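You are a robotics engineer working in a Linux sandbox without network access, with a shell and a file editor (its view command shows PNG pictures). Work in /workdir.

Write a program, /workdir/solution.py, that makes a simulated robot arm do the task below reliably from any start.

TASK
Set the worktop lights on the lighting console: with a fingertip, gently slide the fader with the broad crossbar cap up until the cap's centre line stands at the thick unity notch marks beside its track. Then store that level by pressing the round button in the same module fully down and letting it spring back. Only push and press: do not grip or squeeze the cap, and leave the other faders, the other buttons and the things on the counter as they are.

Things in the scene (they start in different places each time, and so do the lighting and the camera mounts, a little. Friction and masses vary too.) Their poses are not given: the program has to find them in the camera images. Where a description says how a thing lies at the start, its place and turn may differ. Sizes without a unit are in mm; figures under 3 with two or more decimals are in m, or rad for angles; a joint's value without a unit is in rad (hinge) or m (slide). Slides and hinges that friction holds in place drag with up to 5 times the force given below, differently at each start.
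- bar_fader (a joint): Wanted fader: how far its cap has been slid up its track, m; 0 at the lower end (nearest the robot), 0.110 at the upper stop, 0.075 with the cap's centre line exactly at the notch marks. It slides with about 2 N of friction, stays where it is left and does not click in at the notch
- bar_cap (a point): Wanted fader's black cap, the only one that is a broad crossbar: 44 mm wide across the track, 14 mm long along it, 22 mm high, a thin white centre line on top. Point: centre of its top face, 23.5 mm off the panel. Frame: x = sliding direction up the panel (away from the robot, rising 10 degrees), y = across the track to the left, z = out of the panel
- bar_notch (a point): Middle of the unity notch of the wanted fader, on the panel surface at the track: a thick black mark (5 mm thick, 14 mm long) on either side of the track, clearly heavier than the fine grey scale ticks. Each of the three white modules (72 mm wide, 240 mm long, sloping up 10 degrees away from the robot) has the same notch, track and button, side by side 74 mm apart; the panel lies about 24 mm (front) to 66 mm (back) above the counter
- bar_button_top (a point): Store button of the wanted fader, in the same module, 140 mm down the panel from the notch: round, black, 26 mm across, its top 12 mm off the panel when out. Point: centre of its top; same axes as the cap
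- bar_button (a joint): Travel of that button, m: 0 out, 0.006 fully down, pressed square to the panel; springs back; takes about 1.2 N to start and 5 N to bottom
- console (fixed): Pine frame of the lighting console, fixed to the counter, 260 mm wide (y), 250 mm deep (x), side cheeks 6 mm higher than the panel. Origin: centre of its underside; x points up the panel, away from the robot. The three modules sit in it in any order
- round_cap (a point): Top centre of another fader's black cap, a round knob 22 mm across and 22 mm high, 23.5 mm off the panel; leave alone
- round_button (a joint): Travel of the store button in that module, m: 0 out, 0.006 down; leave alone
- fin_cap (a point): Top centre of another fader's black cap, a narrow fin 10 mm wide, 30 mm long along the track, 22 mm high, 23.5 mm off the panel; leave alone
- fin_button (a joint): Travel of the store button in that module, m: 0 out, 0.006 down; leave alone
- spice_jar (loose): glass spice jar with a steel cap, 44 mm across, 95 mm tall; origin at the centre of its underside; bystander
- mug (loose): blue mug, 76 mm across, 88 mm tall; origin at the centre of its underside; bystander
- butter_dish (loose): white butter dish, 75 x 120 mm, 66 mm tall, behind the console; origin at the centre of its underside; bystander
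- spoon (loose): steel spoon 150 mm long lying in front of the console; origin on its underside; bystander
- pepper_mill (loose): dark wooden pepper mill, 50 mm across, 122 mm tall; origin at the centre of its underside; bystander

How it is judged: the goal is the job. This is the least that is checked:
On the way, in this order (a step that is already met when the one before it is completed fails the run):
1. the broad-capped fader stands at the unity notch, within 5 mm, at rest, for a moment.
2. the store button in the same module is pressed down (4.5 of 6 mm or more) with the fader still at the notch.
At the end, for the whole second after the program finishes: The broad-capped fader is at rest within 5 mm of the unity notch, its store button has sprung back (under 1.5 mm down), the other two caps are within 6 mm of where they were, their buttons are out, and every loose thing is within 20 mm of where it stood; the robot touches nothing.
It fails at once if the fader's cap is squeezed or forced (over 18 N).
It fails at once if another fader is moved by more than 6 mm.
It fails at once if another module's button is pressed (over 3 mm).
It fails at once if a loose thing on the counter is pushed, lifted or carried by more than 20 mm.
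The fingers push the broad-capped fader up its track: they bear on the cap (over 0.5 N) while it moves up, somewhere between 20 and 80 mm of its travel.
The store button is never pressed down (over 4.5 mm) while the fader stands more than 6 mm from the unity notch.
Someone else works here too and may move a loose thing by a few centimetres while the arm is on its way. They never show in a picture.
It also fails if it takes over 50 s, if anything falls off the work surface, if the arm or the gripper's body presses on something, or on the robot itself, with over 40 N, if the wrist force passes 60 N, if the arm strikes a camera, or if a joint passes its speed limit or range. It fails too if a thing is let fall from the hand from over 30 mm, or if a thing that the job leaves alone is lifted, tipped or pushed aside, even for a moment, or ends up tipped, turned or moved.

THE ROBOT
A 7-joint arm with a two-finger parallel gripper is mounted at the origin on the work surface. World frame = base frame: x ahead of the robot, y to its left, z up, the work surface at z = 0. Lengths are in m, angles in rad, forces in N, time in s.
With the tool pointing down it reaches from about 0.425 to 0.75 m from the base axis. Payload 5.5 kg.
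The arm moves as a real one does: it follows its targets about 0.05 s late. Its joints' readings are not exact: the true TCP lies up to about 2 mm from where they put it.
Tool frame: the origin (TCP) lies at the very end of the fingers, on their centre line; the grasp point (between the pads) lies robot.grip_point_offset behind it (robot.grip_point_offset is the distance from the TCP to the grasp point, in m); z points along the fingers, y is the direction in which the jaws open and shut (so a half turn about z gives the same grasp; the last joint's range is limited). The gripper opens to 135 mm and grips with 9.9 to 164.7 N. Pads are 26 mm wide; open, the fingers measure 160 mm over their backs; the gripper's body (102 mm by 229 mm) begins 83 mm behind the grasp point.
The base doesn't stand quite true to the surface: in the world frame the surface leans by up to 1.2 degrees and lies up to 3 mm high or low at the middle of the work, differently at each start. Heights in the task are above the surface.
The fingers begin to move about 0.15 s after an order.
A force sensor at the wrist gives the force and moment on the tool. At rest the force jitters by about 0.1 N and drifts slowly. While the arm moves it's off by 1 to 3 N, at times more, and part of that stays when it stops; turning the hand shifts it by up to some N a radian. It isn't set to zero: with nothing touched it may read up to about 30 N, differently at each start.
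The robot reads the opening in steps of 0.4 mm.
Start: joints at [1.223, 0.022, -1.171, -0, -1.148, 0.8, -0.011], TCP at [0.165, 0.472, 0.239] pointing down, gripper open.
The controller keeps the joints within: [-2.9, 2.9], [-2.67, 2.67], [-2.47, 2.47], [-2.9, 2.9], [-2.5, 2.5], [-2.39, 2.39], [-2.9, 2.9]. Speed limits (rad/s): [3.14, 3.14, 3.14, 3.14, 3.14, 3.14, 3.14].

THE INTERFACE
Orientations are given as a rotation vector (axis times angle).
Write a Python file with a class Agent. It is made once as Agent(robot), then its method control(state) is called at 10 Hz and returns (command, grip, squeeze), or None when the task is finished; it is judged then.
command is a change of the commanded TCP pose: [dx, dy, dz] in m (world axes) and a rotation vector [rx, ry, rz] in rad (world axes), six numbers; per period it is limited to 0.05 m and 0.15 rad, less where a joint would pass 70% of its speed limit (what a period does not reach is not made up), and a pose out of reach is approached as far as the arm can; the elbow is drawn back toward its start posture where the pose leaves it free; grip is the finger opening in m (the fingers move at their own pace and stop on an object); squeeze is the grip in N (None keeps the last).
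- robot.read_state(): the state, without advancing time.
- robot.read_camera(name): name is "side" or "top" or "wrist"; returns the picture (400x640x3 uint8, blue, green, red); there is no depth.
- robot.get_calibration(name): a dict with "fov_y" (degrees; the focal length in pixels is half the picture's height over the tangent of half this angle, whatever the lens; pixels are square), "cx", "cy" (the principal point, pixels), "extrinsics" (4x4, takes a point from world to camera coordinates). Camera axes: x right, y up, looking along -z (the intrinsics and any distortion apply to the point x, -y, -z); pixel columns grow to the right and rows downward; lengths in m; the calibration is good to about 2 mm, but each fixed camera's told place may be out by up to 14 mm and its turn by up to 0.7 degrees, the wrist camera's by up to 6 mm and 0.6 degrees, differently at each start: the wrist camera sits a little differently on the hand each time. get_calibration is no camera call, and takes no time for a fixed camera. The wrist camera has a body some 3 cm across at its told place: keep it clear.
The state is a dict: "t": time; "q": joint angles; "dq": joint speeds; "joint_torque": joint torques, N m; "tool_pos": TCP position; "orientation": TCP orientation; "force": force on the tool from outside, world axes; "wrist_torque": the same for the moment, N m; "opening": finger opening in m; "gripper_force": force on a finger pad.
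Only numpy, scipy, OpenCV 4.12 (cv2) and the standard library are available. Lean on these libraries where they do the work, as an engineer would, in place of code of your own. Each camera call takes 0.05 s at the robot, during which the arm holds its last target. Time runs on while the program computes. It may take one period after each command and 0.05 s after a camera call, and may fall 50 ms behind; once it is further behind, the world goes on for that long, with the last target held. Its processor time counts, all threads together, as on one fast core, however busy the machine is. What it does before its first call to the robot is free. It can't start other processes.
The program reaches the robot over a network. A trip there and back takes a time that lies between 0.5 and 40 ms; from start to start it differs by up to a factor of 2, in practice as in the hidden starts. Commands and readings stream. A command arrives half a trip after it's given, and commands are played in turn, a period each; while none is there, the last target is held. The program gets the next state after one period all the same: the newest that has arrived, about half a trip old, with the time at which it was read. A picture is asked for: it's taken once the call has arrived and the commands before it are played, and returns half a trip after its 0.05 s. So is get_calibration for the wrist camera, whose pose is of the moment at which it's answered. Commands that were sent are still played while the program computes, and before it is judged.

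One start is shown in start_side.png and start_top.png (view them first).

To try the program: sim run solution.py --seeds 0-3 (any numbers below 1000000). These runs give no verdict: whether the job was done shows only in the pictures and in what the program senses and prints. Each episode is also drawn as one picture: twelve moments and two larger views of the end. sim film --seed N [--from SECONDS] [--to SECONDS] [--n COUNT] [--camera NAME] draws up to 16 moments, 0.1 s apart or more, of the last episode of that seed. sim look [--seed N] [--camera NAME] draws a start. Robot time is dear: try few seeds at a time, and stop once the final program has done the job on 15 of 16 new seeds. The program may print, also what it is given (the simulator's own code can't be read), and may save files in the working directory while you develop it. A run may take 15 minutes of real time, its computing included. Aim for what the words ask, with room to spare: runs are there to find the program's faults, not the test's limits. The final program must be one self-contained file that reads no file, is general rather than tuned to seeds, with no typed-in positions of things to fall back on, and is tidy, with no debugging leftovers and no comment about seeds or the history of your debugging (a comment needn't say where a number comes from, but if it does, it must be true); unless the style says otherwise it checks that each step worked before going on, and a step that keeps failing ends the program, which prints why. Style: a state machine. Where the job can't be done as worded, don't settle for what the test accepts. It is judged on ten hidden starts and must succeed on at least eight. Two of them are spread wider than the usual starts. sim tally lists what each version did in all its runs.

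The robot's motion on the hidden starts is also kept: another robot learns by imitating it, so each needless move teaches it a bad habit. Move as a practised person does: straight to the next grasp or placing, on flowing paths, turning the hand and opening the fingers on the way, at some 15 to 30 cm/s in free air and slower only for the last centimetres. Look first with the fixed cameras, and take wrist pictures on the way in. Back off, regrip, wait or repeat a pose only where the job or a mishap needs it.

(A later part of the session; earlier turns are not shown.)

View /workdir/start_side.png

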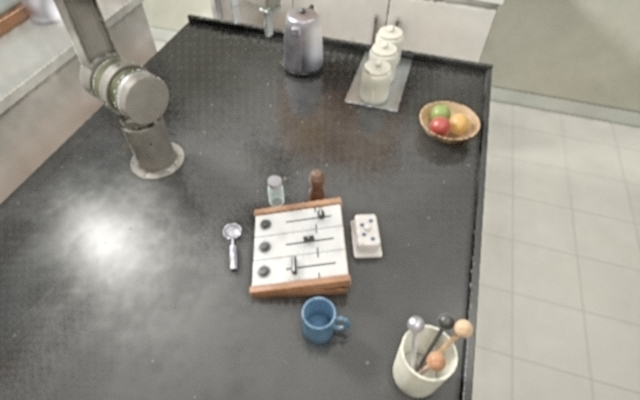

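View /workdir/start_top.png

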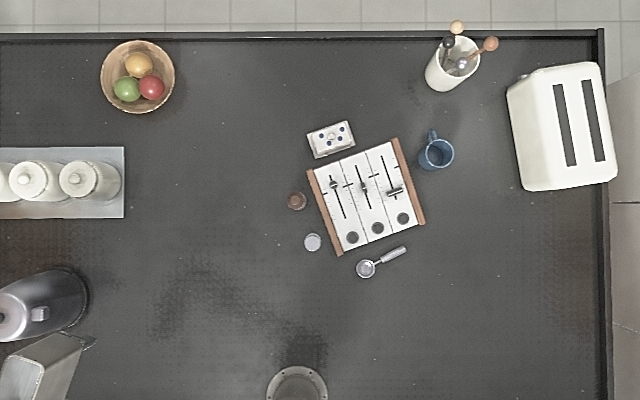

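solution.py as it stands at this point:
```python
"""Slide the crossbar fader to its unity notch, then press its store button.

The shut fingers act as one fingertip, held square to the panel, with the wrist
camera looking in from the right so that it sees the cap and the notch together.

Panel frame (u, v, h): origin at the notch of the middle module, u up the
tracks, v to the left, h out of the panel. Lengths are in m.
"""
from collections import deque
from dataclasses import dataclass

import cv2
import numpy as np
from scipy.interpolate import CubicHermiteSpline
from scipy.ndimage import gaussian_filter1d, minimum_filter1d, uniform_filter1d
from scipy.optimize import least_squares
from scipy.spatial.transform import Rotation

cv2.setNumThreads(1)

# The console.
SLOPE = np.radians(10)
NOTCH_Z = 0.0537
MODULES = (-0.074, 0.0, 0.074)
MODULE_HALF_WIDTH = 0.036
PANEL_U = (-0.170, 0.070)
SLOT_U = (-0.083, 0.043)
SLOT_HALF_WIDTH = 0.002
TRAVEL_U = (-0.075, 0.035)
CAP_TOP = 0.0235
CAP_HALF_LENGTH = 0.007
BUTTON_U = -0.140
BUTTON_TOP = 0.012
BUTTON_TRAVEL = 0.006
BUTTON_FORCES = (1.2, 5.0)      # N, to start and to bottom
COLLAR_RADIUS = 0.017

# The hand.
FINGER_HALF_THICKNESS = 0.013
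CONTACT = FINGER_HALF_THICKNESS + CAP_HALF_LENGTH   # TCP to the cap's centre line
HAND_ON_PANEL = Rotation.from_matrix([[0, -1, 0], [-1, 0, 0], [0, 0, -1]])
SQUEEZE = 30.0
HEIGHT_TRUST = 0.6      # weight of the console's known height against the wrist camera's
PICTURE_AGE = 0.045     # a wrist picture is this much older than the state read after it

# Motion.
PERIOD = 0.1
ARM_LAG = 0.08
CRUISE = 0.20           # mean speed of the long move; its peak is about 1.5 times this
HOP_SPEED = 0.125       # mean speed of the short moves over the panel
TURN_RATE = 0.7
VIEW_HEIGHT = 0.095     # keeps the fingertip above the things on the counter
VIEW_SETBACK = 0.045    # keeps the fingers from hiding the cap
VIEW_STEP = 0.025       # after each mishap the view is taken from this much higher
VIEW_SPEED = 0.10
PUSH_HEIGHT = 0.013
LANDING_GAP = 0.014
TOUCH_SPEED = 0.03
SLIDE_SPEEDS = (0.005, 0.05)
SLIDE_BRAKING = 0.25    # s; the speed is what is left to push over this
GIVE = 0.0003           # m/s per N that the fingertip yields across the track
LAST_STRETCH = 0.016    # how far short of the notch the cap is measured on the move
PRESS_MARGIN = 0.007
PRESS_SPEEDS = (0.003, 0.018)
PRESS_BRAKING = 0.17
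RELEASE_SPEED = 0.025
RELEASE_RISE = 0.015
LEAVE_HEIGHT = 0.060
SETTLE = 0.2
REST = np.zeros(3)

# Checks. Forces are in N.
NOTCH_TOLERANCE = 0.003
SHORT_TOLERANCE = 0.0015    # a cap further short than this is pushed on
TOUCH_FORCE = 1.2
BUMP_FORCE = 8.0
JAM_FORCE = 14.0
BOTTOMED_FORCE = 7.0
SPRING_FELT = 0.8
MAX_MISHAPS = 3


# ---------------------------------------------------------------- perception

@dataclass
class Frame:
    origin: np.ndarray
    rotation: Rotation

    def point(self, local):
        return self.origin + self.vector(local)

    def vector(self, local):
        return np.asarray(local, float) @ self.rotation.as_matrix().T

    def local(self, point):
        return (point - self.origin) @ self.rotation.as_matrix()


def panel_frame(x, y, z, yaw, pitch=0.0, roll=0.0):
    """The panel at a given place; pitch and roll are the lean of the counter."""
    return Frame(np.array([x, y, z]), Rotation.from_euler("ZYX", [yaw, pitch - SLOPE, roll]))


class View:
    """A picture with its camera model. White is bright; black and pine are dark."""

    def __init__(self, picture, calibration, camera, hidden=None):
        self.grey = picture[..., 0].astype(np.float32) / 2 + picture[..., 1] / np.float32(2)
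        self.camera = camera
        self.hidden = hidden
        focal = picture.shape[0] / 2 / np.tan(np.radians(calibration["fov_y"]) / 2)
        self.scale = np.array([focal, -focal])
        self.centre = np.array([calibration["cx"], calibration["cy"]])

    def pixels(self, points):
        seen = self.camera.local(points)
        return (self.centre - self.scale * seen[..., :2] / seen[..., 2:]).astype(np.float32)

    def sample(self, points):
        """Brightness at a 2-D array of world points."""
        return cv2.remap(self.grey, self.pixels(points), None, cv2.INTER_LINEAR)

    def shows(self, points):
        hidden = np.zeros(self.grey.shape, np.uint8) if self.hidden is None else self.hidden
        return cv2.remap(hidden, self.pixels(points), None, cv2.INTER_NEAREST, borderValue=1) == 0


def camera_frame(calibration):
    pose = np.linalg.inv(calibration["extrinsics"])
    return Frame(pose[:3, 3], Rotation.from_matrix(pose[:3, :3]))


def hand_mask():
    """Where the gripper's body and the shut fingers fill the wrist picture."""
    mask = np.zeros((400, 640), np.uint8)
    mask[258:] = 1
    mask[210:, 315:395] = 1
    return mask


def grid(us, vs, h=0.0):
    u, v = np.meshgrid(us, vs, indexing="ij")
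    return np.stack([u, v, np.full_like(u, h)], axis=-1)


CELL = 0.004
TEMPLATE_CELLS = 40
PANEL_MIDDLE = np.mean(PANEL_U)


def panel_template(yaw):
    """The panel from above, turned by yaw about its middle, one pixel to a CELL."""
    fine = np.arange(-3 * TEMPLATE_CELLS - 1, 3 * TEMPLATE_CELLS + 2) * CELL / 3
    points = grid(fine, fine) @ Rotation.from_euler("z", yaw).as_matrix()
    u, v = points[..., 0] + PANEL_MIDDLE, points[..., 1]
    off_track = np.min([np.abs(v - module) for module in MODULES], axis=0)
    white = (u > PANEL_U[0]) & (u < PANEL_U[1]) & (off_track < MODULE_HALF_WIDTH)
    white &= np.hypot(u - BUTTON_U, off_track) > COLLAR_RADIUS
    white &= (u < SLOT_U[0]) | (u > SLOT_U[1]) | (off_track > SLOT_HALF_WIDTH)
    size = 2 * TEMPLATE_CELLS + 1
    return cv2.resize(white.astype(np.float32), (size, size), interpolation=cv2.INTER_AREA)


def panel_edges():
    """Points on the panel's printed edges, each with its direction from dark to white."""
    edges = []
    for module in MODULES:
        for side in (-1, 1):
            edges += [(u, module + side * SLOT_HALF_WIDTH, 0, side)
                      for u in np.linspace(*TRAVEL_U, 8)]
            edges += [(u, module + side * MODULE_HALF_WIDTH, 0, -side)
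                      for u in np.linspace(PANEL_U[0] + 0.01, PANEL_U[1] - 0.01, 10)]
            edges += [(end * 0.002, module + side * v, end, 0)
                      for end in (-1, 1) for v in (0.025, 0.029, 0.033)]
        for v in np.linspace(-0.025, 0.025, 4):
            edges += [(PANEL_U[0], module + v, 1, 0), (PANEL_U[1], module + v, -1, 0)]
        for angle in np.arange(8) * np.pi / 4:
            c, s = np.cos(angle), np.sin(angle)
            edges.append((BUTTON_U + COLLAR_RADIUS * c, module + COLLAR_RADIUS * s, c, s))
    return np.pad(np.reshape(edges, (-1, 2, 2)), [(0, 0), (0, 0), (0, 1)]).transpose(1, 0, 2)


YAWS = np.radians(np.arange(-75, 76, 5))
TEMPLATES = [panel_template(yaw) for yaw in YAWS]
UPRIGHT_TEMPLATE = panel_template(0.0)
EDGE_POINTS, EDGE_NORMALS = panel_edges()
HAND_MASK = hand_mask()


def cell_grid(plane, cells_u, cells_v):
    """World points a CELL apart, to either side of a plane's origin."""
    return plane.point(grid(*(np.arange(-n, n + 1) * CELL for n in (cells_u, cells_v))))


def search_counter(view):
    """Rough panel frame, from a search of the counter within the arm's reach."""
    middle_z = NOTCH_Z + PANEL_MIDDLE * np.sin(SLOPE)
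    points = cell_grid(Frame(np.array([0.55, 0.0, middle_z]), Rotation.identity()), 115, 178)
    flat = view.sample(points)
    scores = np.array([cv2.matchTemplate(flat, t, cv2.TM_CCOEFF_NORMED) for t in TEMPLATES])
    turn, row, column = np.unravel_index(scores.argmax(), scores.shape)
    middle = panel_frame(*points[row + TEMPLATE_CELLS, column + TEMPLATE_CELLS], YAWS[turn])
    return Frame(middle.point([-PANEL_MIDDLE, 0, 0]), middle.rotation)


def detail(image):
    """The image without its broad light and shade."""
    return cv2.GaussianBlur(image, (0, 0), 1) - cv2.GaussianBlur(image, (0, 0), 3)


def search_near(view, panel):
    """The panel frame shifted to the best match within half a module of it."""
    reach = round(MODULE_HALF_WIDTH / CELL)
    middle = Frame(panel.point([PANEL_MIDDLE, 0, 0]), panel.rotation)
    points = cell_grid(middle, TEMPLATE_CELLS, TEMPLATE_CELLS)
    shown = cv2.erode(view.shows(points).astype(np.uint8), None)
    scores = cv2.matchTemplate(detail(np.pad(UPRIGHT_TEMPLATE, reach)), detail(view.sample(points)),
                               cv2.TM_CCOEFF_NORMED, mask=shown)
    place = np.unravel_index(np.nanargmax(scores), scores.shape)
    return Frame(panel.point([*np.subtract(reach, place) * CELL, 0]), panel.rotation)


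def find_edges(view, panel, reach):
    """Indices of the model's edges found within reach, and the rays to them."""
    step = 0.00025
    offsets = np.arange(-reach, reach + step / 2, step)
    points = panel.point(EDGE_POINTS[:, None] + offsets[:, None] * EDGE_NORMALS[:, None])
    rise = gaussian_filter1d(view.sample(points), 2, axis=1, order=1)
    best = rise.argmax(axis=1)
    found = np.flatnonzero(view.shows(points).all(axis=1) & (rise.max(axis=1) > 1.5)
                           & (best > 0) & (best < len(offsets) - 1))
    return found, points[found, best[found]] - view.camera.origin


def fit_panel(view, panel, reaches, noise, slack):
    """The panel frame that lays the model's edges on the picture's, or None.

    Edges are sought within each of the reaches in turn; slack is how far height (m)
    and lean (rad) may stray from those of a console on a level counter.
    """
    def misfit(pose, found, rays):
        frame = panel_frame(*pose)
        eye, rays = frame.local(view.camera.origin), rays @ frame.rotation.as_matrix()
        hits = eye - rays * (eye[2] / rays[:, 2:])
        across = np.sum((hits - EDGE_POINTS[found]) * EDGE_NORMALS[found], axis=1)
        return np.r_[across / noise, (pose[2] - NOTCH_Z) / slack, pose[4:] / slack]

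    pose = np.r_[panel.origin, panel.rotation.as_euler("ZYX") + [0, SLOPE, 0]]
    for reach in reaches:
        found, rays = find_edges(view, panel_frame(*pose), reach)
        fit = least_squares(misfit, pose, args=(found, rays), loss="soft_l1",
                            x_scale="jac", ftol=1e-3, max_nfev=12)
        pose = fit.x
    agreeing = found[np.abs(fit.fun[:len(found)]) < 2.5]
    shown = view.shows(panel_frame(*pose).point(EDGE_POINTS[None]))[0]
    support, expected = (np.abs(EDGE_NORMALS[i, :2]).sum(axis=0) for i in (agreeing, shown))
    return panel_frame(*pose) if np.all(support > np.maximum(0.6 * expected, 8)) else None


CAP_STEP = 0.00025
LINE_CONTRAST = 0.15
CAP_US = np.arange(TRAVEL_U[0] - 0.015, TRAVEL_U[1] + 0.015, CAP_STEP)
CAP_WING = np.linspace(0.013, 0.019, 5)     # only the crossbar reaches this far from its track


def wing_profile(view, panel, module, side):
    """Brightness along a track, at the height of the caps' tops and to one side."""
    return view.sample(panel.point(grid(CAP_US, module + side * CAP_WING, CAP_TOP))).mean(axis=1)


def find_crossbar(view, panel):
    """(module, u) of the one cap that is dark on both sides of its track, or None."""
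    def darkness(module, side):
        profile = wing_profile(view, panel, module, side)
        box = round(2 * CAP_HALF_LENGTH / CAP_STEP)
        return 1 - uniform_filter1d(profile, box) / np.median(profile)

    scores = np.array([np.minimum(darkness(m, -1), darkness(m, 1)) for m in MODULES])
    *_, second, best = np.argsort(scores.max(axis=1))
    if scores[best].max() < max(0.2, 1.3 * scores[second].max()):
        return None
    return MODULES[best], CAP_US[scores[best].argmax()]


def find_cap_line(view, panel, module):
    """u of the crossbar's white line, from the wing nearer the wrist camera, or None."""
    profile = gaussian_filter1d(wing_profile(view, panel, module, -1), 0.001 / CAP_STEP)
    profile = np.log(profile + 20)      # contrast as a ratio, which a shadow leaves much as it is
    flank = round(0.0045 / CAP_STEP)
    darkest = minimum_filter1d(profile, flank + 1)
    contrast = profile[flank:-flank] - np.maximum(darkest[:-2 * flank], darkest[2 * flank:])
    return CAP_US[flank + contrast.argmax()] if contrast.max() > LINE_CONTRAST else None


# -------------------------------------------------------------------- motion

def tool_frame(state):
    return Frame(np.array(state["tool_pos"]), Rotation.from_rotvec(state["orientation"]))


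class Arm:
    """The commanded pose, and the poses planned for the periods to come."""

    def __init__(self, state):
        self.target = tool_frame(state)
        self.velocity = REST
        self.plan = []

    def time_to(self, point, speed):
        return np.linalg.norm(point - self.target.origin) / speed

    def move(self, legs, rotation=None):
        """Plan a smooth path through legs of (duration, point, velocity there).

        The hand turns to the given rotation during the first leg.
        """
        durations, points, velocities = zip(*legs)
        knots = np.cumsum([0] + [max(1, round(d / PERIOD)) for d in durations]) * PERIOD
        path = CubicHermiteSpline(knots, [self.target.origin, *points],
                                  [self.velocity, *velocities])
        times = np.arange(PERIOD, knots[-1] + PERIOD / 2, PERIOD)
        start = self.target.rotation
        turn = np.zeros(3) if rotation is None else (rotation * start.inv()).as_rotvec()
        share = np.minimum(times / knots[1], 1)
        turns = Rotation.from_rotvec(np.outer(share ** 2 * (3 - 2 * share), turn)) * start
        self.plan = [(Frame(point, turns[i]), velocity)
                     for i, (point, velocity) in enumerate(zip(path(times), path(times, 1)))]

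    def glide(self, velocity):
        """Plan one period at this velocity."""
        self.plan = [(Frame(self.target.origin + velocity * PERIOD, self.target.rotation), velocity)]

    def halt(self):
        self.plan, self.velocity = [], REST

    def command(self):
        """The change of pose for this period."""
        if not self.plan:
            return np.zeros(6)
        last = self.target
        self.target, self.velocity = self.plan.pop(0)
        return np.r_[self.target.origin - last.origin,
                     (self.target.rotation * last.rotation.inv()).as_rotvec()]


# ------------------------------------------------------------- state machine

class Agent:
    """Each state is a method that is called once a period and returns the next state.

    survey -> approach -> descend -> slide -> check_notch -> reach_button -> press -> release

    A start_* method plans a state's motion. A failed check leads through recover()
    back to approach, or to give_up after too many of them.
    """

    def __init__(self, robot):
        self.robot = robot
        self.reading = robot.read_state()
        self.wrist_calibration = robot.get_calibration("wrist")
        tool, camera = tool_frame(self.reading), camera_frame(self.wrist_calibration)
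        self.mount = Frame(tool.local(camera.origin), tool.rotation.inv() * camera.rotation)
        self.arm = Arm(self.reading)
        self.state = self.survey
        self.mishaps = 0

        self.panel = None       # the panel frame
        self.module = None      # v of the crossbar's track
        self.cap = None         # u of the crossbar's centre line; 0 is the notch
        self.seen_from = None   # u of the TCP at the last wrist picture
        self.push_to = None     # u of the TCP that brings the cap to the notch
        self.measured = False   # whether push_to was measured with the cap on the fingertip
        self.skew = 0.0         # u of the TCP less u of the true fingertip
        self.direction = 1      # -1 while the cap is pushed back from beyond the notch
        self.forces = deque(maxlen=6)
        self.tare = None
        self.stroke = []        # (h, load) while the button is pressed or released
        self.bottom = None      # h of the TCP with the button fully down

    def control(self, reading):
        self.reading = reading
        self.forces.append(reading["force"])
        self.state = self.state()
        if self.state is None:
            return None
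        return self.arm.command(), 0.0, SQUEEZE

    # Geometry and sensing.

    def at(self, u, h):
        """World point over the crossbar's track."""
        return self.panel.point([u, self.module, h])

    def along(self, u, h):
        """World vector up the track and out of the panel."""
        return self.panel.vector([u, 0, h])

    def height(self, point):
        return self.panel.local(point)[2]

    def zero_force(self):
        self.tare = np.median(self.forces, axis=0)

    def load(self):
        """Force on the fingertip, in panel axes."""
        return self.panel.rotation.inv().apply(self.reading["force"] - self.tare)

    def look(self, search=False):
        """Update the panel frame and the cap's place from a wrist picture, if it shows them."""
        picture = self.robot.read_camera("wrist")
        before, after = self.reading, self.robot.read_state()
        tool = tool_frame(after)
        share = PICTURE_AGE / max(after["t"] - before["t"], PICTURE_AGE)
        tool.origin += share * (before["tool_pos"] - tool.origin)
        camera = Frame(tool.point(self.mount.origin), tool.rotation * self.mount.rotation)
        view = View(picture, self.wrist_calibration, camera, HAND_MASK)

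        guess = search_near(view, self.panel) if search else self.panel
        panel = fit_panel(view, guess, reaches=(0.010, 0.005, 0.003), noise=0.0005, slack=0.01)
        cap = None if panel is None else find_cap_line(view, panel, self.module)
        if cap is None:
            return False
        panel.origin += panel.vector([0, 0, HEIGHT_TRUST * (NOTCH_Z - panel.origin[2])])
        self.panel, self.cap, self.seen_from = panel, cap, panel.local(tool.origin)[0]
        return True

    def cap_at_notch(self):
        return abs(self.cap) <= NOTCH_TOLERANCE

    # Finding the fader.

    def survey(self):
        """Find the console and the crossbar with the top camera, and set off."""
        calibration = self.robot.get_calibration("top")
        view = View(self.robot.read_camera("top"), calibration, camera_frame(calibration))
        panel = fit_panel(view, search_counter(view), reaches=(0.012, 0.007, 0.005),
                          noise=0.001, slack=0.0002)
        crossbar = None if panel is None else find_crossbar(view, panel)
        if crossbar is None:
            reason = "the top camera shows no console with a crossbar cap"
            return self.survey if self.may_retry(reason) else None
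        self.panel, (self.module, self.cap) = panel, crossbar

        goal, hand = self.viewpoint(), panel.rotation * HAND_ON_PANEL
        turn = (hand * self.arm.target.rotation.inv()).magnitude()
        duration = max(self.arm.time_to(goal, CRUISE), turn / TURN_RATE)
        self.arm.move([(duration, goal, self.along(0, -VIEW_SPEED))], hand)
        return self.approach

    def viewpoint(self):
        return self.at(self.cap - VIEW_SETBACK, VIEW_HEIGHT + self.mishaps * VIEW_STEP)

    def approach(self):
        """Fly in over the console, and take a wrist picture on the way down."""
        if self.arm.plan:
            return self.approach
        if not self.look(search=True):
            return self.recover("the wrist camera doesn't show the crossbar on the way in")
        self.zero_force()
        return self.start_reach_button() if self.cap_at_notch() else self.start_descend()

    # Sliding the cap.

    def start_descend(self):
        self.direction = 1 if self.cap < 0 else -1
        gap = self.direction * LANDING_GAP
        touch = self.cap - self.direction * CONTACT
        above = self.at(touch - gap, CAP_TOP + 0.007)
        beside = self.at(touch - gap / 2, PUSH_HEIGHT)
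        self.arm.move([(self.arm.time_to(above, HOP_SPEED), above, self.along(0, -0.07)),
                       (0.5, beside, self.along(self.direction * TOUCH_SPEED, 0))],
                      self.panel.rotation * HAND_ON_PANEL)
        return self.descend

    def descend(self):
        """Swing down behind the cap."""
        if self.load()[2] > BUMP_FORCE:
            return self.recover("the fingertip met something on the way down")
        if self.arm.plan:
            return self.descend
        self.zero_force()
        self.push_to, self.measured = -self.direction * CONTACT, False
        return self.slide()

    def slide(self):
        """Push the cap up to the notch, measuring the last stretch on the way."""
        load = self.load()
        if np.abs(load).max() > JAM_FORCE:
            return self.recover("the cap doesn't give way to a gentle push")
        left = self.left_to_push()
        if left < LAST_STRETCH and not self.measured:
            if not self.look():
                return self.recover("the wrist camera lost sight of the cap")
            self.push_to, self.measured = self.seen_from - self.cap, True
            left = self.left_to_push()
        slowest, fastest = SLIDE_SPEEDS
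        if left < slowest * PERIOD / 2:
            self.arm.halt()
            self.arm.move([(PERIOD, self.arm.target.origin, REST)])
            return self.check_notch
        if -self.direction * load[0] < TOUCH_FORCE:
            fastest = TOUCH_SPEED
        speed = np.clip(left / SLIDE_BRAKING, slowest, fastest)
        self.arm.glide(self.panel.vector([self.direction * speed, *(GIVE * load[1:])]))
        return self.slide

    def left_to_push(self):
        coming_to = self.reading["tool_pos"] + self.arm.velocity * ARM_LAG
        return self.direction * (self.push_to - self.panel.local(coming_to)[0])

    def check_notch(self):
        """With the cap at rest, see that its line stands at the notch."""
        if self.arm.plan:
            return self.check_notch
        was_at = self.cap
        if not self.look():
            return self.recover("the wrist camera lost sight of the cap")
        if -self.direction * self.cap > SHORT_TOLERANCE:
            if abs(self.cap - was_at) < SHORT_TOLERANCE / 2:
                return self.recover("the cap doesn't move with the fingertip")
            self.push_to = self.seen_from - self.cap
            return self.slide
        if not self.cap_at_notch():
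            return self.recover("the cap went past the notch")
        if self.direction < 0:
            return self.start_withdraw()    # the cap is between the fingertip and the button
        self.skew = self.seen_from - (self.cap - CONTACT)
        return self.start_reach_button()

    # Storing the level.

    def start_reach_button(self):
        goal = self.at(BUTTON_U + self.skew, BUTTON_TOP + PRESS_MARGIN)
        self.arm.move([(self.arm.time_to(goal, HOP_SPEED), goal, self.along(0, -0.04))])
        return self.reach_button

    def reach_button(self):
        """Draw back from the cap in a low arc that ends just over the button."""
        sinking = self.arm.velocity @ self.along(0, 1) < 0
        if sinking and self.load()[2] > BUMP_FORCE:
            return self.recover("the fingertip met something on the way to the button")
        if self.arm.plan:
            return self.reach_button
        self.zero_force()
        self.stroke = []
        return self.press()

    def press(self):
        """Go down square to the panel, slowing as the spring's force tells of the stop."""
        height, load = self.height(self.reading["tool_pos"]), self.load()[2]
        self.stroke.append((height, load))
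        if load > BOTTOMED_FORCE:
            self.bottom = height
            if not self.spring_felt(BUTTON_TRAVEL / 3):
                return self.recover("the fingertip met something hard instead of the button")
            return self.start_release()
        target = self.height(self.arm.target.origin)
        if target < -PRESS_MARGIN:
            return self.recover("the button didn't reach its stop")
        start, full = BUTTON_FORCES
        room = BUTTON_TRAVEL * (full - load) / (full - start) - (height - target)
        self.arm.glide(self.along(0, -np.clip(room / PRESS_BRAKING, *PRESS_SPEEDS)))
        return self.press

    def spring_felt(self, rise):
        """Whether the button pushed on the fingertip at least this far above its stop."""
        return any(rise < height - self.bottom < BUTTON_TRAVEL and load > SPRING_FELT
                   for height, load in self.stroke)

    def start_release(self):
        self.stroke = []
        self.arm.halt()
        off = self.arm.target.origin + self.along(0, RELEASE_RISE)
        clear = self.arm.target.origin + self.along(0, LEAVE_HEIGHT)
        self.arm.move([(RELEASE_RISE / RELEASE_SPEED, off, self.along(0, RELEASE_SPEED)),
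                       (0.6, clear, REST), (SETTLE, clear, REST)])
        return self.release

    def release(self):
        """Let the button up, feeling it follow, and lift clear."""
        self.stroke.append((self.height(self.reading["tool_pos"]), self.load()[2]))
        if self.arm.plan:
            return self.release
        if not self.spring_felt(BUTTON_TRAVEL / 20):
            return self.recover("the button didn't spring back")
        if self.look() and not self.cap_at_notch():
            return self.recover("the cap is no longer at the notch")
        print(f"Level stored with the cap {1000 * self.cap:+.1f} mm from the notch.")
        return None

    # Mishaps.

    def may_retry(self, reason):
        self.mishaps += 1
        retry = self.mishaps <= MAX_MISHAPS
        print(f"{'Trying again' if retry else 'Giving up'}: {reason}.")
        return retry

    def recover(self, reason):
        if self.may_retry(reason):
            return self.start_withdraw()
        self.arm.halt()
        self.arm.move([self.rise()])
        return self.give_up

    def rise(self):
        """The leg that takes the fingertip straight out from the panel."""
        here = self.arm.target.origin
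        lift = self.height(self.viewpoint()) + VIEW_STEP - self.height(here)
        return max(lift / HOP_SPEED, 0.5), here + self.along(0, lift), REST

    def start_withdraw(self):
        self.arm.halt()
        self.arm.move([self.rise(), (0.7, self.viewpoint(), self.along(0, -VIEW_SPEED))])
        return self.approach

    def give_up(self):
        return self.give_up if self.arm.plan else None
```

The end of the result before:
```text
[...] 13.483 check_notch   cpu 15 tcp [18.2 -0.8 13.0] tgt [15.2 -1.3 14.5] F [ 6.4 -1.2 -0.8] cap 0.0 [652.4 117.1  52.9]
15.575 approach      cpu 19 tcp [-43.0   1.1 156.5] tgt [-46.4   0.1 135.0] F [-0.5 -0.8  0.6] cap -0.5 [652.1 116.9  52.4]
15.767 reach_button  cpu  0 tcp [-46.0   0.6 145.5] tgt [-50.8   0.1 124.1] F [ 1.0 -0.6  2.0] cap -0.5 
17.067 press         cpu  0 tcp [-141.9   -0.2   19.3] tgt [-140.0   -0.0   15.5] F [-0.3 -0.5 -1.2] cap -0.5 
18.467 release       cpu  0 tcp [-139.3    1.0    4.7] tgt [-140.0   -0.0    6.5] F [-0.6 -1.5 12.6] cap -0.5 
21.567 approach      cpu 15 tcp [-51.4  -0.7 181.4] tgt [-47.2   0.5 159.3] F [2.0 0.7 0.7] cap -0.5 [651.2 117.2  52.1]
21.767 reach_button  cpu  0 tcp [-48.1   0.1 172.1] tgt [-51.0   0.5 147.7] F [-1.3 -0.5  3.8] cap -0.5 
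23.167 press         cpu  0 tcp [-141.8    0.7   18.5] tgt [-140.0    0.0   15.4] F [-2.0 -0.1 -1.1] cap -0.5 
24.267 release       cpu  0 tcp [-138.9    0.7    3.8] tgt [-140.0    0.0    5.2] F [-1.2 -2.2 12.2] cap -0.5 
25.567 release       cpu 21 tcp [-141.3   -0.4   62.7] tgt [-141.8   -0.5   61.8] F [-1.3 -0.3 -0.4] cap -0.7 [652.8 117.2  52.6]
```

```bash
cd /workdir; python3 - <<'E'
s=open('solution.py').read()
def rep(a,b):
    global s
    assert s.count(a)==1,a
    s=s.replace(a,b)
rep("touch = self.cap - self.direction * CONTACT\n","touch = self.behind(self.cap)\n")
rep('''        self.push_to, self.measured = -self.direction * CONTACT, False
''','''        self.push_to = self.behind(0.0)
        self.must_measure = abs(self.cap) > LAST_STRETCH + LANDING_GAP / 2
''')
rep("if left < LAST_STRETCH and not self.measured:","if left < LAST_STRETCH and self.must_measure:")
rep("self.push_to, self.measured = self.seen_from - self.cap, True","self.push_to, self.must_measure = self.seen_from - self.cap, False")
rep('''    def start_descend(self):''','''    def behind(self, cap):
        """u of the TCP with the fingertip pushing on a cap that stands there."""
        return cap - self.direction * CONTACT + self.skew

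    def start_descend(self):''')
a=s.index('        if -self.direction * self.cap > SHORT_TOLERANCE:');b=s.index('        if not self.cap_at_notch():\n            return self.recover("the cap went')
s=s[:a]+'''        short = -self.direction * self.cap > SHORT_TOLERANCE
        if short and abs(self.cap - was_at) < SHORT_TOLERANCE / 2:
            return self.recover("the cap doesn't move with the fingertip")
        self.skew += self.seen_from - self.behind(self.cap)
        if short:
            self.push_to = self.behind(0.0)
            return self.slide()
'''+s[b:]
rep("        self.skew = self.seen_from - (self.cap - CONTACT)\n","")
a=s.index('        self.panel = None ');b=s.index('    def control(')
s=s[:a]+'''        self.panel = None           # the panel frame
        self.module = None          # v of the crossbar's track
        self.cap = None             # u of the crossbar's centre line; 0 is the notch
        self.seen_from = None       # u of the TCP at the last wrist picture
        self.skew = 0.0             # u of the TCP less u of the true fingertip, known from contact
        self.direction = 1          # -1 while the cap is pushed back from beyond the notch
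        self.push_to = None         # u of the TCP that brings the cap to the notch
        self.must_measure = False   # whether a picture is due before the push ends
        self.forces = deque(maxlen=6)
        self.tare = None
        self.stroke = []            # (h, load) while the button is pressed or released
        self.bottom = None          # h of the TCP with the button fully down

'''+s[b:]
rep('''        if self.look() and not self.cap_at_notch():
            return self.recover("the cap is no longer at the notch")
''','''        if self.look() and not self.cap_at_notch():
            return self.recover("the cap is no longer at the notch")
''')
open('solution.py','w').write(s)
E
cat solution.py; awk 'length>100' solution.py; python3 -m pyflakes solution.py 2>&1 | head
```

```text
"""Slide the crossbar fader to its unity notch, then press its store button.

The shut fingers act as one fingertip, held square to the panel, with the wrist
camera looking in from the right so that it sees the cap and the notch together.

Panel frame (u, v, h): origin at the notch of the middle module, u up the
tracks, v to the left, h out of the panel. Lengths are in m.
"""
from collections import deque
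from dataclasses import dataclass

import cv2
import numpy as np
from scipy.interpolate import CubicHermiteSpline
from scipy.ndimage import gaussian_filter1d, minimum_filter1d, uniform_filter1d
from scipy.optimize import least_squares
from scipy.spatial.transform import Rotation

cv2.setNumThreads(1)

# The console.
SLOPE = np.radians(10)
NOTCH_Z = 0.0537
MODULES = (-0.074, 0.0, 0.074)
MODULE_HALF_WIDTH = 0.036
PANEL_U = (-0.170, 0.070)
SLOT_U = (-0.083, 0.043)
SLOT_HALF_WIDTH = 0.002
TRAVEL_U = (-0.075, 0.035)
CAP_TOP = 0.0235
CAP_HALF_LENGTH = 0.007
BUTTON_U = -0.140
BUTTON_TOP = 0.012
BUTTON_TRAVEL = 0.006
BUTTON_FORCES = (1.2, 5.0)      # N, to start and to bottom
COLLAR_RADIUS = 0.017

# The hand.
FINGER_HALF_THICKNESS = 0.013
CONTACT = FINGER_HALF_THICKNESS + CAP_HALF_LENGTH   # TCP to the cap's centre line
HAND_ON_PANEL = Rotation.from_matrix([[0, -1, 0], [-1, 0, 0], [0, 0, -1]])
SQUEEZE = 30.0
HEIGHT_TRUST = 0.6      # weight of the console's known height against the wrist camera's
PICTURE_AGE = 0.045     # a wrist picture is this much older than the state read after it

# Motion.
PERIOD = 0.1
ARM_LAG = 0.08
CRUISE = 0.20           # mean speed of the long move; its peak is about 1.5 times this
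HOP_SPEED = 0.125       # mean speed of the short moves over the panel
TURN_RATE = 0.7
VIEW_HEIGHT = 0.095     # keeps the fingertip above the things on the counter
VIEW_SETBACK = 0.045    # keeps the fingers from hiding the cap
VIEW_STEP = 0.025       # after each mishap the view is taken from this much higher
VIEW_SPEED = 0.10
PUSH_HEIGHT = 0.013
LANDING_GAP = 0.014
TOUCH_SPEED = 0.03
SLIDE_SPEEDS = (0.005, 0.05)
SLIDE_BRAKING = 0.25    # s; the speed is what is left to push over this
GIVE = 0.0003           # m/s per N that the fingertip yields across the track
LAST_STRETCH = 0.016    # how far short of the notch the cap is measured on the move
PRESS_MARGIN = 0.007
PRESS_SPEEDS = (0.003, 0.018)
PRESS_BRAKING = 0.17
RELEASE_SPEED = 0.025
RELEASE_RISE = 0.015
LEAVE_HEIGHT = 0.060
SETTLE = 0.2
REST = np.zeros(3)

# Checks. Forces are in N.
NOTCH_TOLERANCE = 0.003
SHORT_TOLERANCE = 0.0015    # a cap further short than this is pushed on
TOUCH_FORCE = 1.2
BUMP_FORCE = 8.0
JAM_FORCE = 14.0
BOTTOMED_FORCE = 7.0
SPRING_FELT = 0.8
MAX_MISHAPS = 3


# ---------------------------------------------------------------- perception

@dataclass
class Frame:
    origin: np.ndarray
    rotation: Rotation

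    def point(self, local):
        return self.origin + self.vector(local)

    def vector(self, local):
        return np.asarray(local, float) @ self.rotation.as_matrix().T

    def local(self, point):
        return (point - self.origin) @ self.rotation.as_matrix()


def panel_frame(x, y, z, yaw, pitch=0.0, roll=0.0):
    """The panel at a given place; pitch and roll are the lean of the counter."""
    return Frame(np.array([x, y, z]), Rotation.from_euler("ZYX", [yaw, pitch - SLOPE, roll]))


class View:
    """A picture with its camera model. White is bright; black and pine are dark."""

    def __init__(self, picture, calibration, camera, hidden=None):
        self.grey = picture[..., 0].astype(np.float32) / 2 + picture[..., 1] / np.float32(2)
        self.camera = camera
        self.hidden = hidden
        focal = picture.shape[0] / 2 / np.tan(np.radians(calibration["fov_y"]) / 2)
        self.scale = np.array([focal, -focal])
        self.centre = np.array([calibration["cx"], calibration["cy"]])

    def pixels(self, points):
        seen = self.camera.local(points)
        return (self.centre - self.scale * seen[..., :2] / seen[..., 2:]).astype(np.float32)

    def sample(self, points):
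        """Brightness at a 2-D array of world points."""
        return cv2.remap(self.grey, self.pixels(points), None, cv2.INTER_LINEAR)

    def shows(self, points):
        hidden = np.zeros(self.grey.shape, np.uint8) if self.hidden is None else self.hidden
        return cv2.remap(hidden, self.pixels(points), None, cv2.INTER_NEAREST, borderValue=1) == 0


def camera_frame(calibration):
    pose = np.linalg.inv(calibration["extrinsics"])
    return Frame(pose[:3, 3], Rotation.from_matrix(pose[:3, :3]))


def hand_mask():
    """Where the gripper's body and the shut fingers fill the wrist picture."""
    mask = np.zeros((400, 640), np.uint8)
    mask[258:] = 1
    mask[210:, 315:395] = 1
    return mask


def grid(us, vs, h=0.0):
    u, v = np.meshgrid(us, vs, indexing="ij")
    return np.stack([u, v, np.full_like(u, h)], axis=-1)


CELL = 0.004
TEMPLATE_CELLS = 40
PANEL_MIDDLE = np.mean(PANEL_U)


def panel_template(yaw):
    """The panel from above, turned by yaw about its middle, one pixel to a CELL."""
    fine = np.arange(-3 * TEMPLATE_CELLS - 1, 3 * TEMPLATE_CELLS + 2) * CELL / 3
    points = grid(fine, fine) @ Rotation.from_euler("z", yaw).as_matrix()
    u, v = points[..., 0] + PANEL_MIDDLE, points[..., 1]
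    off_track = np.min([np.abs(v - module) for module in MODULES], axis=0)
    white = (u > PANEL_U[0]) & (u < PANEL_U[1]) & (off_track < MODULE_HALF_WIDTH)
    white &= np.hypot(u - BUTTON_U, off_track) > COLLAR_RADIUS
    white &= (u < SLOT_U[0]) | (u > SLOT_U[1]) | (off_track > SLOT_HALF_WIDTH)
    size = 2 * TEMPLATE_CELLS + 1
    return cv2.resize(white.astype(np.float32), (size, size), interpolation=cv2.INTER_AREA)


def panel_edges():
    """Points on the panel's printed edges, each with its direction from dark to white."""
    edges = []
    for module in MODULES:
        for side in (-1, 1):
            edges += [(u, module + side * SLOT_HALF_WIDTH, 0, side)
                      for u in np.linspace(*TRAVEL_U, 8)]
            edges += [(u, module + side * MODULE_HALF_WIDTH, 0, -side)
                      for u in np.linspace(PANEL_U[0] + 0.01, PANEL_U[1] - 0.01, 10)]
            edges += [(end * 0.002, module + side * v, end, 0)
                      for end in (-1, 1) for v in (0.025, 0.029, 0.033)]
        for v in np.linspace(-0.025, 0.025, 4):
            edges += [(PANEL_U[0], module + v, 1, 0), (PANEL_U[1], module + v, -1, 0)]
        for angle in np.arange(8) * np.pi / 4:
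            c, s = np.cos(angle), np.sin(angle)
            edges.append((BUTTON_U + COLLAR_RADIUS * c, module + COLLAR_RADIUS * s, c, s))
    return np.pad(np.reshape(edges, (-1, 2, 2)), [(0, 0), (0, 0), (0, 1)]).transpose(1, 0, 2)


YAWS = np.radians(np.arange(-75, 76, 5))
TEMPLATES = [panel_template(yaw) for yaw in YAWS]
UPRIGHT_TEMPLATE = panel_template(0.0)
EDGE_POINTS, EDGE_NORMALS = panel_edges()
HAND_MASK = hand_mask()


def cell_grid(plane, cells_u, cells_v):
    """World points a CELL apart, to either side of a plane's origin."""
    return plane.point(grid(*(np.arange(-n, n + 1) * CELL for n in (cells_u, cells_v))))


def search_counter(view):
    """Rough panel frame, from a search of the counter within the arm's reach."""
    middle_z = NOTCH_Z + PANEL_MIDDLE * np.sin(SLOPE)
    points = cell_grid(Frame(np.array([0.55, 0.0, middle_z]), Rotation.identity()), 115, 178)
    flat = view.sample(points)
    scores = np.array([cv2.matchTemplate(flat, t, cv2.TM_CCOEFF_NORMED) for t in TEMPLATES])
    turn, row, column = np.unravel_index(scores.argmax(), scores.shape)
    middle = panel_frame(*points[row + TEMPLATE_CELLS, column + TEMPLATE_CELLS], YAWS[turn])
    return Frame(middle.point([-PANEL_MIDDLE, 0, 0]), middle.rotation)


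def detail(image):
    """The image without its broad light and shade."""
    return cv2.GaussianBlur(image, (0, 0), 1) - cv2.GaussianBlur(image, (0, 0), 3)


def search_near(view, panel):
    """The panel frame shifted to the best match within half a module of it."""
    reach = round(MODULE_HALF_WIDTH / CELL)
    middle = Frame(panel.point([PANEL_MIDDLE, 0, 0]), panel.rotation)
    points = cell_grid(middle, TEMPLATE_CELLS, TEMPLATE_CELLS)
    shown = cv2.erode(view.shows(points).astype(np.uint8), None)
    scores = cv2.matchTemplate(detail(np.pad(UPRIGHT_TEMPLATE, reach)), detail(view.sample(points)),
                               cv2.TM_CCOEFF_NORMED, mask=shown)
    place = np.unravel_index(np.nanargmax(scores), scores.shape)
    return Frame(panel.point([*np.subtract(reach, place) * CELL, 0]), panel.rotation)


def find_edges(view, panel, reach):
    """Indices of the model's edges found within reach, and the rays to them."""
    step = 0.00025
    offsets = np.arange(-reach, reach + step / 2, step)
    points = panel.point(EDGE_POINTS[:, None] + offsets[:, None] * EDGE_NORMALS[:, None])
    rise = gaussian_filter1d(view.sample(points), 2, axis=1, order=1)
    best = rise.argmax(axis=1)
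    found = np.flatnonzero(view.shows(points).all(axis=1) & (rise.max(axis=1) > 1.5)
                           & (best > 0) & (best < len(offsets) - 1))
    return found, points[found, best[found]] - view.camera.origin


def fit_panel(view, panel, reaches, noise, slack):
    """The panel frame that lays the model's edges on the picture's, or None.

    Edges are sought within each of the reaches in turn; slack is how far height (m)
    and lean (rad) may stray from those of a console on a level counter.
    """
    def misfit(pose, found, rays):
        frame = panel_frame(*pose)
        eye, rays = frame.local(view.camera.origin), rays @ frame.rotation.as_matrix()
        hits = eye - rays * (eye[2] / rays[:, 2:])
        across = np.sum((hits - EDGE_POINTS[found]) * EDGE_NORMALS[found], axis=1)
        return np.r_[across / noise, (pose[2] - NOTCH_Z) / slack, pose[4:] / slack]

    pose = np.r_[panel.origin, panel.rotation.as_euler("ZYX") + [0, SLOPE, 0]]
    for reach in reaches:
        found, rays = find_edges(view, panel_frame(*pose), reach)
        fit = least_squares(misfit, pose, args=(found, rays), loss="soft_l1",
                            x_scale="jac", ftol=1e-3, max_nfev=12)
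        pose = fit.x
    agreeing = found[np.abs(fit.fun[:len(found)]) < 2.5]
    shown = view.shows(panel_frame(*pose).point(EDGE_POINTS[None]))[0]
    support, expected = (np.abs(EDGE_NORMALS[i, :2]).sum(axis=0) for i in (agreeing, shown))
    return panel_frame(*pose) if np.all(support > np.maximum(0.6 * expected, 8)) else None


CAP_STEP = 0.00025
LINE_CONTRAST = 0.15
CAP_US = np.arange(TRAVEL_U[0] - 0.015, TRAVEL_U[1] + 0.015, CAP_STEP)
CAP_WING = np.linspace(0.013, 0.019, 5)     # only the crossbar reaches this far from its track


def wing_profile(view, panel, module, side):
    """Brightness along a track, at the height of the caps' tops and to one side."""
    return view.sample(panel.point(grid(CAP_US, module + side * CAP_WING, CAP_TOP))).mean(axis=1)


def find_crossbar(view, panel):
    """(module, u) of the one cap that is dark on both sides of its track, or None."""
    def darkness(module, side):
        profile = wing_profile(view, panel, module, side)
        box = round(2 * CAP_HALF_LENGTH / CAP_STEP)
        return 1 - uniform_filter1d(profile, box) / np.median(profile)

    scores = np.array([np.minimum(darkness(m, -1), darkness(m, 1)) for m in MODULES])
    *_, second, best = np.argsort(scores.max(axis=1))
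    if scores[best].max() < max(0.2, 1.3 * scores[second].max()):
        return None
    return MODULES[best], CAP_US[scores[best].argmax()]


def find_cap_line(view, panel, module):
    """u of the crossbar's white line, from the wing nearer the wrist camera, or None."""
    profile = gaussian_filter1d(wing_profile(view, panel, module, -1), 0.001 / CAP_STEP)
    profile = np.log(profile + 20)      # contrast as a ratio, which a shadow leaves much as it is
    flank = round(0.0045 / CAP_STEP)
    darkest = minimum_filter1d(profile, flank + 1)
    contrast = profile[flank:-flank] - np.maximum(darkest[:-2 * flank], darkest[2 * flank:])
    return CAP_US[flank + contrast.argmax()] if contrast.max() > LINE_CONTRAST else None


# -------------------------------------------------------------------- motion

def tool_frame(state):
    return Frame(np.array(state["tool_pos"]), Rotation.from_rotvec(state["orientation"]))


class Arm:
    """The commanded pose, and the poses planned for the periods to come."""

    def __init__(self, state):
        self.target = tool_frame(state)
        self.velocity = REST
        self.plan = []

    def time_to(self, point, speed):
        return np.linalg.norm(point - self.target.origin) / speed

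    def move(self, legs, rotation=None):
        """Plan a smooth path through legs of (duration, point, velocity there).

        The hand turns to the given rotation during the first leg.
        """
        durations, points, velocities = zip(*legs)
        knots = np.cumsum([0] + [max(1, round(d / PERIOD)) for d in durations]) * PERIOD
        path = CubicHermiteSpline(knots, [self.target.origin, *points],
                                  [self.velocity, *velocities])
        times = np.arange(PERIOD, knots[-1] + PERIOD / 2, PERIOD)
        start = self.target.rotation
        turn = np.zeros(3) if rotation is None else (rotation * start.inv()).as_rotvec()
        share = np.minimum(times / knots[1], 1)
        turns = Rotation.from_rotvec(np.outer(share ** 2 * (3 - 2 * share), turn)) * start
        self.plan = [(Frame(point, turns[i]), velocity)
                     for i, (point, velocity) in enumerate(zip(path(times), path(times, 1)))]

    def glide(self, velocity):
        """Plan one period at this velocity."""
        self.plan = [(Frame(self.target.origin + velocity * PERIOD, self.target.rotation), velocity)]

    def halt(self):
        self.plan, self.velocity = [], REST

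    def command(self):
        """The change of pose for this period."""
        if not self.plan:
            return np.zeros(6)
        last = self.target
        self.target, self.velocity = self.plan.pop(0)
        return np.r_[self.target.origin - last.origin,
                     (self.target.rotation * last.rotation.inv()).as_rotvec()]


# ------------------------------------------------------------- state machine

class Agent:
    """Each state is a method that is called once a period and returns the next state.

    survey -> approach -> descend -> slide -> check_notch -> reach_button -> press -> release

    A start_* method plans a state's motion. A failed check leads through recover()
    back to approach, or to give_up after too many of them.
    """

    def __init__(self, robot):
        self.robot = robot
        self.reading = robot.read_state()
        self.wrist_calibration = robot.get_calibration("wrist")
        tool, camera = tool_frame(self.reading), camera_frame(self.wrist_calibration)
        self.mount = Frame(tool.local(camera.origin), tool.rotation.inv() * camera.rotation)
        self.arm = Arm(self.reading)
        self.state = self.survey
        self.mishaps = 0

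        self.panel = None           # the panel frame
        self.module = None          # v of the crossbar's track
        self.cap = None             # u of the crossbar's centre line; 0 is the notch
        self.seen_from = None       # u of the TCP at the last wrist picture
        self.skew = 0.0             # u of the TCP less u of the true fingertip, known from contact
        self.direction = 1          # -1 while the cap is pushed back from beyond the notch
        self.push_to = None         # u of the TCP that brings the cap to the notch
        self.must_measure = False   # whether a picture is due before the push ends
        self.forces = deque(maxlen=6)
        self.tare = None
        self.stroke = []            # (h, load) while the button is pressed or released
        self.bottom = None          # h of the TCP with the button fully down

    def control(self, reading):
        self.reading = reading
        self.forces.append(reading["force"])
        self.state = self.state()
        if self.state is None:
            return None
        return self.arm.command(), 0.0, SQUEEZE

    # Geometry and sensing.

    def at(self, u, h):
        """World point over the crossbar's track."""
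        return self.panel.point([u, self.module, h])

    def along(self, u, h):
        """World vector up the track and out of the panel."""
        return self.panel.vector([u, 0, h])

    def height(self, point):
        return self.panel.local(point)[2]

    def zero_force(self):
        self.tare = np.median(self.forces, axis=0)

    def load(self):
        """Force on the fingertip, in panel axes."""
        return self.panel.rotation.inv().apply(self.reading["force"] - self.tare)

    def look(self, search=False):
        """Update the panel frame and the cap's place from a wrist picture, if it shows them."""
        picture = self.robot.read_camera("wrist")
        before, after = self.reading, self.robot.read_state()
        tool = tool_frame(after)
        share = PICTURE_AGE / max(after["t"] - before["t"], PICTURE_AGE)
        tool.origin += share * (before["tool_pos"] - tool.origin)
        camera = Frame(tool.point(self.mount.origin), tool.rotation * self.mount.rotation)
        view = View(picture, self.wrist_calibration, camera, HAND_MASK)

        guess = search_near(view, self.panel) if search else self.panel
        panel = fit_panel(view, guess, reaches=(0.010, 0.005, 0.003), noise=0.0005, slack=0.01)
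        cap = None if panel is None else find_cap_line(view, panel, self.module)
        if cap is None:
            return False
        panel.origin += panel.vector([0, 0, HEIGHT_TRUST * (NOTCH_Z - panel.origin[2])])
        self.panel, self.cap, self.seen_from = panel, cap, panel.local(tool.origin)[0]
        return True

    def cap_at_notch(self):
        return abs(self.cap) <= NOTCH_TOLERANCE

    # Finding the fader.

    def survey(self):
        """Find the console and the crossbar with the top camera, and set off."""
        calibration = self.robot.get_calibration("top")
        view = View(self.robot.read_camera("top"), calibration, camera_frame(calibration))
        panel = fit_panel(view, search_counter(view), reaches=(0.012, 0.007, 0.005),
                          noise=0.001, slack=0.0002)
        crossbar = None if panel is None else find_crossbar(view, panel)
        if crossbar is None:
            reason = "the top camera shows no console with a crossbar cap"
            return self.survey if self.may_retry(reason) else None
        self.panel, (self.module, self.cap) = panel, crossbar

        goal, hand = self.viewpoint(), panel.rotation * HAND_ON_PANEL
        turn = (hand * self.arm.target.rotation.inv()).magnitude()
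        duration = max(self.arm.time_to(goal, CRUISE), turn / TURN_RATE)
        self.arm.move([(duration, goal, self.along(0, -VIEW_SPEED))], hand)
        return self.approach

    def viewpoint(self):
        return self.at(self.cap - VIEW_SETBACK, VIEW_HEIGHT + self.mishaps * VIEW_STEP)

    def approach(self):
        """Fly in over the console, and take a wrist picture on the way down."""
        if self.arm.plan:
            return self.approach
        if not self.look(search=True):
            return self.recover("the wrist camera doesn't show the crossbar on the way in")
        self.zero_force()
        return self.start_reach_button() if self.cap_at_notch() else self.start_descend()

    # Sliding the cap.

    def behind(self, cap):
        """u of the TCP with the fingertip pushing on a cap that stands there."""
        return cap - self.direction * CONTACT + self.skew

    def start_descend(self):
        self.direction = 1 if self.cap < 0 else -1
        gap = self.direction * LANDING_GAP
        touch = self.behind(self.cap)
        above = self.at(touch - gap, CAP_TOP + 0.007)
        beside = self.at(touch - gap / 2, PUSH_HEIGHT)
        self.arm.move([(self.arm.time_to(above, HOP_SPEED), above, self.along(0, -0.07)),
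                       (0.5, beside, self.along(self.direction * TOUCH_SPEED, 0))],
                      self.panel.rotation * HAND_ON_PANEL)
        return self.descend

    def descend(self):
        """Swing down behind the cap."""
        if self.load()[2] > BUMP_FORCE:
            return self.recover("the fingertip met something on the way down")
        if self.arm.plan:
            return self.descend
        self.zero_force()
        self.push_to = self.behind(0.0)
        self.must_measure = abs(self.cap) > LAST_STRETCH + LANDING_GAP / 2
        return self.slide()

    def slide(self):
        """Push the cap up to the notch, measuring the last stretch on the way."""
        load = self.load()
        if np.abs(load).max() > JAM_FORCE:
            return self.recover("the cap doesn't give way to a gentle push")
        left = self.left_to_push()
        if left < LAST_STRETCH and self.must_measure:
            if not self.look():
                return self.recover("the wrist camera lost sight of the cap")
            self.push_to, self.must_measure = self.seen_from - self.cap, False
            left = self.left_to_push()
        slowest, fastest = SLIDE_SPEEDS
        if left < slowest * PERIOD / 2:
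            self.arm.halt()
            self.arm.move([(PERIOD, self.arm.target.origin, REST)])
            return self.check_notch
        if -self.direction * load[0] < TOUCH_FORCE:
            fastest = TOUCH_SPEED
        speed = np.clip(left / SLIDE_BRAKING, slowest, fastest)
        self.arm.glide(self.panel.vector([self.direction * speed, *(GIVE * load[1:])]))
        return self.slide

    def left_to_push(self):
        coming_to = self.reading["tool_pos"] + self.arm.velocity * ARM_LAG
        return self.direction * (self.push_to - self.panel.local(coming_to)[0])

    def check_notch(self):
        """With the cap at rest, see that its line stands at the notch."""
        if self.arm.plan:
            return self.check_notch
        was_at = self.cap
        if not self.look():
            return self.recover("the wrist camera lost sight of the cap")
        short = -self.direction * self.cap > SHORT_TOLERANCE
        if short and abs(self.cap - was_at) < SHORT_TOLERANCE / 2:
            return self.recover("the cap doesn't move with the fingertip")
        self.skew += self.seen_from - self.behind(self.cap)
        if short:
            self.push_to = self.behind(0.0)
            return self.slide()
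        if not self.cap_at_notch():
            return self.recover("the cap went past the notch")
        if self.direction < 0:
            return self.start_withdraw()    # the cap is between the fingertip and the button
        return self.start_reach_button()

    # Storing the level.

    def start_reach_button(self):
        goal = self.at(BUTTON_U + self.skew, BUTTON_TOP + PRESS_MARGIN)
        self.arm.move([(self.arm.time_to(goal, HOP_SPEED), goal, self.along(0, -0.04))])
        return self.reach_button

    def reach_button(self):
        """Draw back from the cap in a low arc that ends just over the button."""
        sinking = self.arm.velocity @ self.along(0, 1) < 0
        if sinking and self.load()[2] > BUMP_FORCE:
            return self.recover("the fingertip met something on the way to the button")
        if self.arm.plan:
            return self.reach_button
        self.zero_force()
        self.stroke = []
        return self.press()

    def press(self):
        """Go down square to the panel, slowing as the spring's force tells of the stop."""
        height, load = self.height(self.reading["tool_pos"]), self.load()[2]
        self.stroke.append((height, load))
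        if load > BOTTOMED_FORCE:
            self.bottom = height
            if not self.spring_felt(BUTTON_TRAVEL / 3):
                return self.recover("the fingertip met something hard instead of the button")
            return self.start_release()
        target = self.height(self.arm.target.origin)
        if target < -PRESS_MARGIN:
            return self.recover("the button didn't reach its stop")
        start, full = BUTTON_FORCES
        room = BUTTON_TRAVEL * (full - load) / (full - start) - (height - target)
        self.arm.glide(self.along(0, -np.clip(room / PRESS_BRAKING, *PRESS_SPEEDS)))
        return self.press

    def spring_felt(self, rise):
        """Whether the button pushed on the fingertip at least this far above its stop."""
        return any(rise < height - self.bottom < BUTTON_TRAVEL and load > SPRING_FELT
                   for height, load in self.stroke)

    def start_release(self):
        self.stroke = []
        self.arm.halt()
        off = self.arm.target.origin + self.along(0, RELEASE_RISE)
        clear = self.arm.target.origin + self.along(0, LEAVE_HEIGHT)
        self.arm.move([(RELEASE_RISE / RELEASE_SPEED, off, self.along(0, RELEASE_SPEED)),
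                       (0.6, clear, REST), (SETTLE, clear, REST)])
        return self.release

    def release(self):
        """Let the button up, feeling it follow, and lift clear."""
        self.stroke.append((self.height(self.reading["tool_pos"]), self.load()[2]))
        if self.arm.plan:
            return self.release
        if not self.spring_felt(BUTTON_TRAVEL / 20):
            return self.recover("the button didn't spring back")
        if self.look() and not self.cap_at_notch():
            return self.recover("the cap is no longer at the notch")
        print(f"Level stored with the cap {1000 * self.cap:+.1f} mm from the notch.")
        return None

    # Mishaps.

    def may_retry(self, reason):
        self.mishaps += 1
        retry = self.mishaps <= MAX_MISHAPS
        print(f"{'Trying again' if retry else 'Giving up'}: {reason}.")
        return retry

    def recover(self, reason):
        if self.may_retry(reason):
            return self.start_withdraw()
        self.arm.halt()
        self.arm.move([self.rise()])
        return self.give_up

    def rise(self):
        """The leg that takes the fingertip straight out from the panel."""
        here = self.arm.target.origin
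        lift = self.height(self.viewpoint()) + VIEW_STEP - self.height(here)
        return max(lift / HOP_SPEED, 0.5), here + self.along(0, lift), REST

    def start_withdraw(self):
        self.arm.halt()
        self.arm.move([self.rise(), (0.7, self.viewpoint(), self.along(0, -VIEW_SPEED))])
        return self.approach

    def give_up(self):
        return self.give_up if self.arm.plan else None
        self.plan = [(Frame(self.target.origin + velocity * PERIOD, self.target.rotation), velocity)]
```

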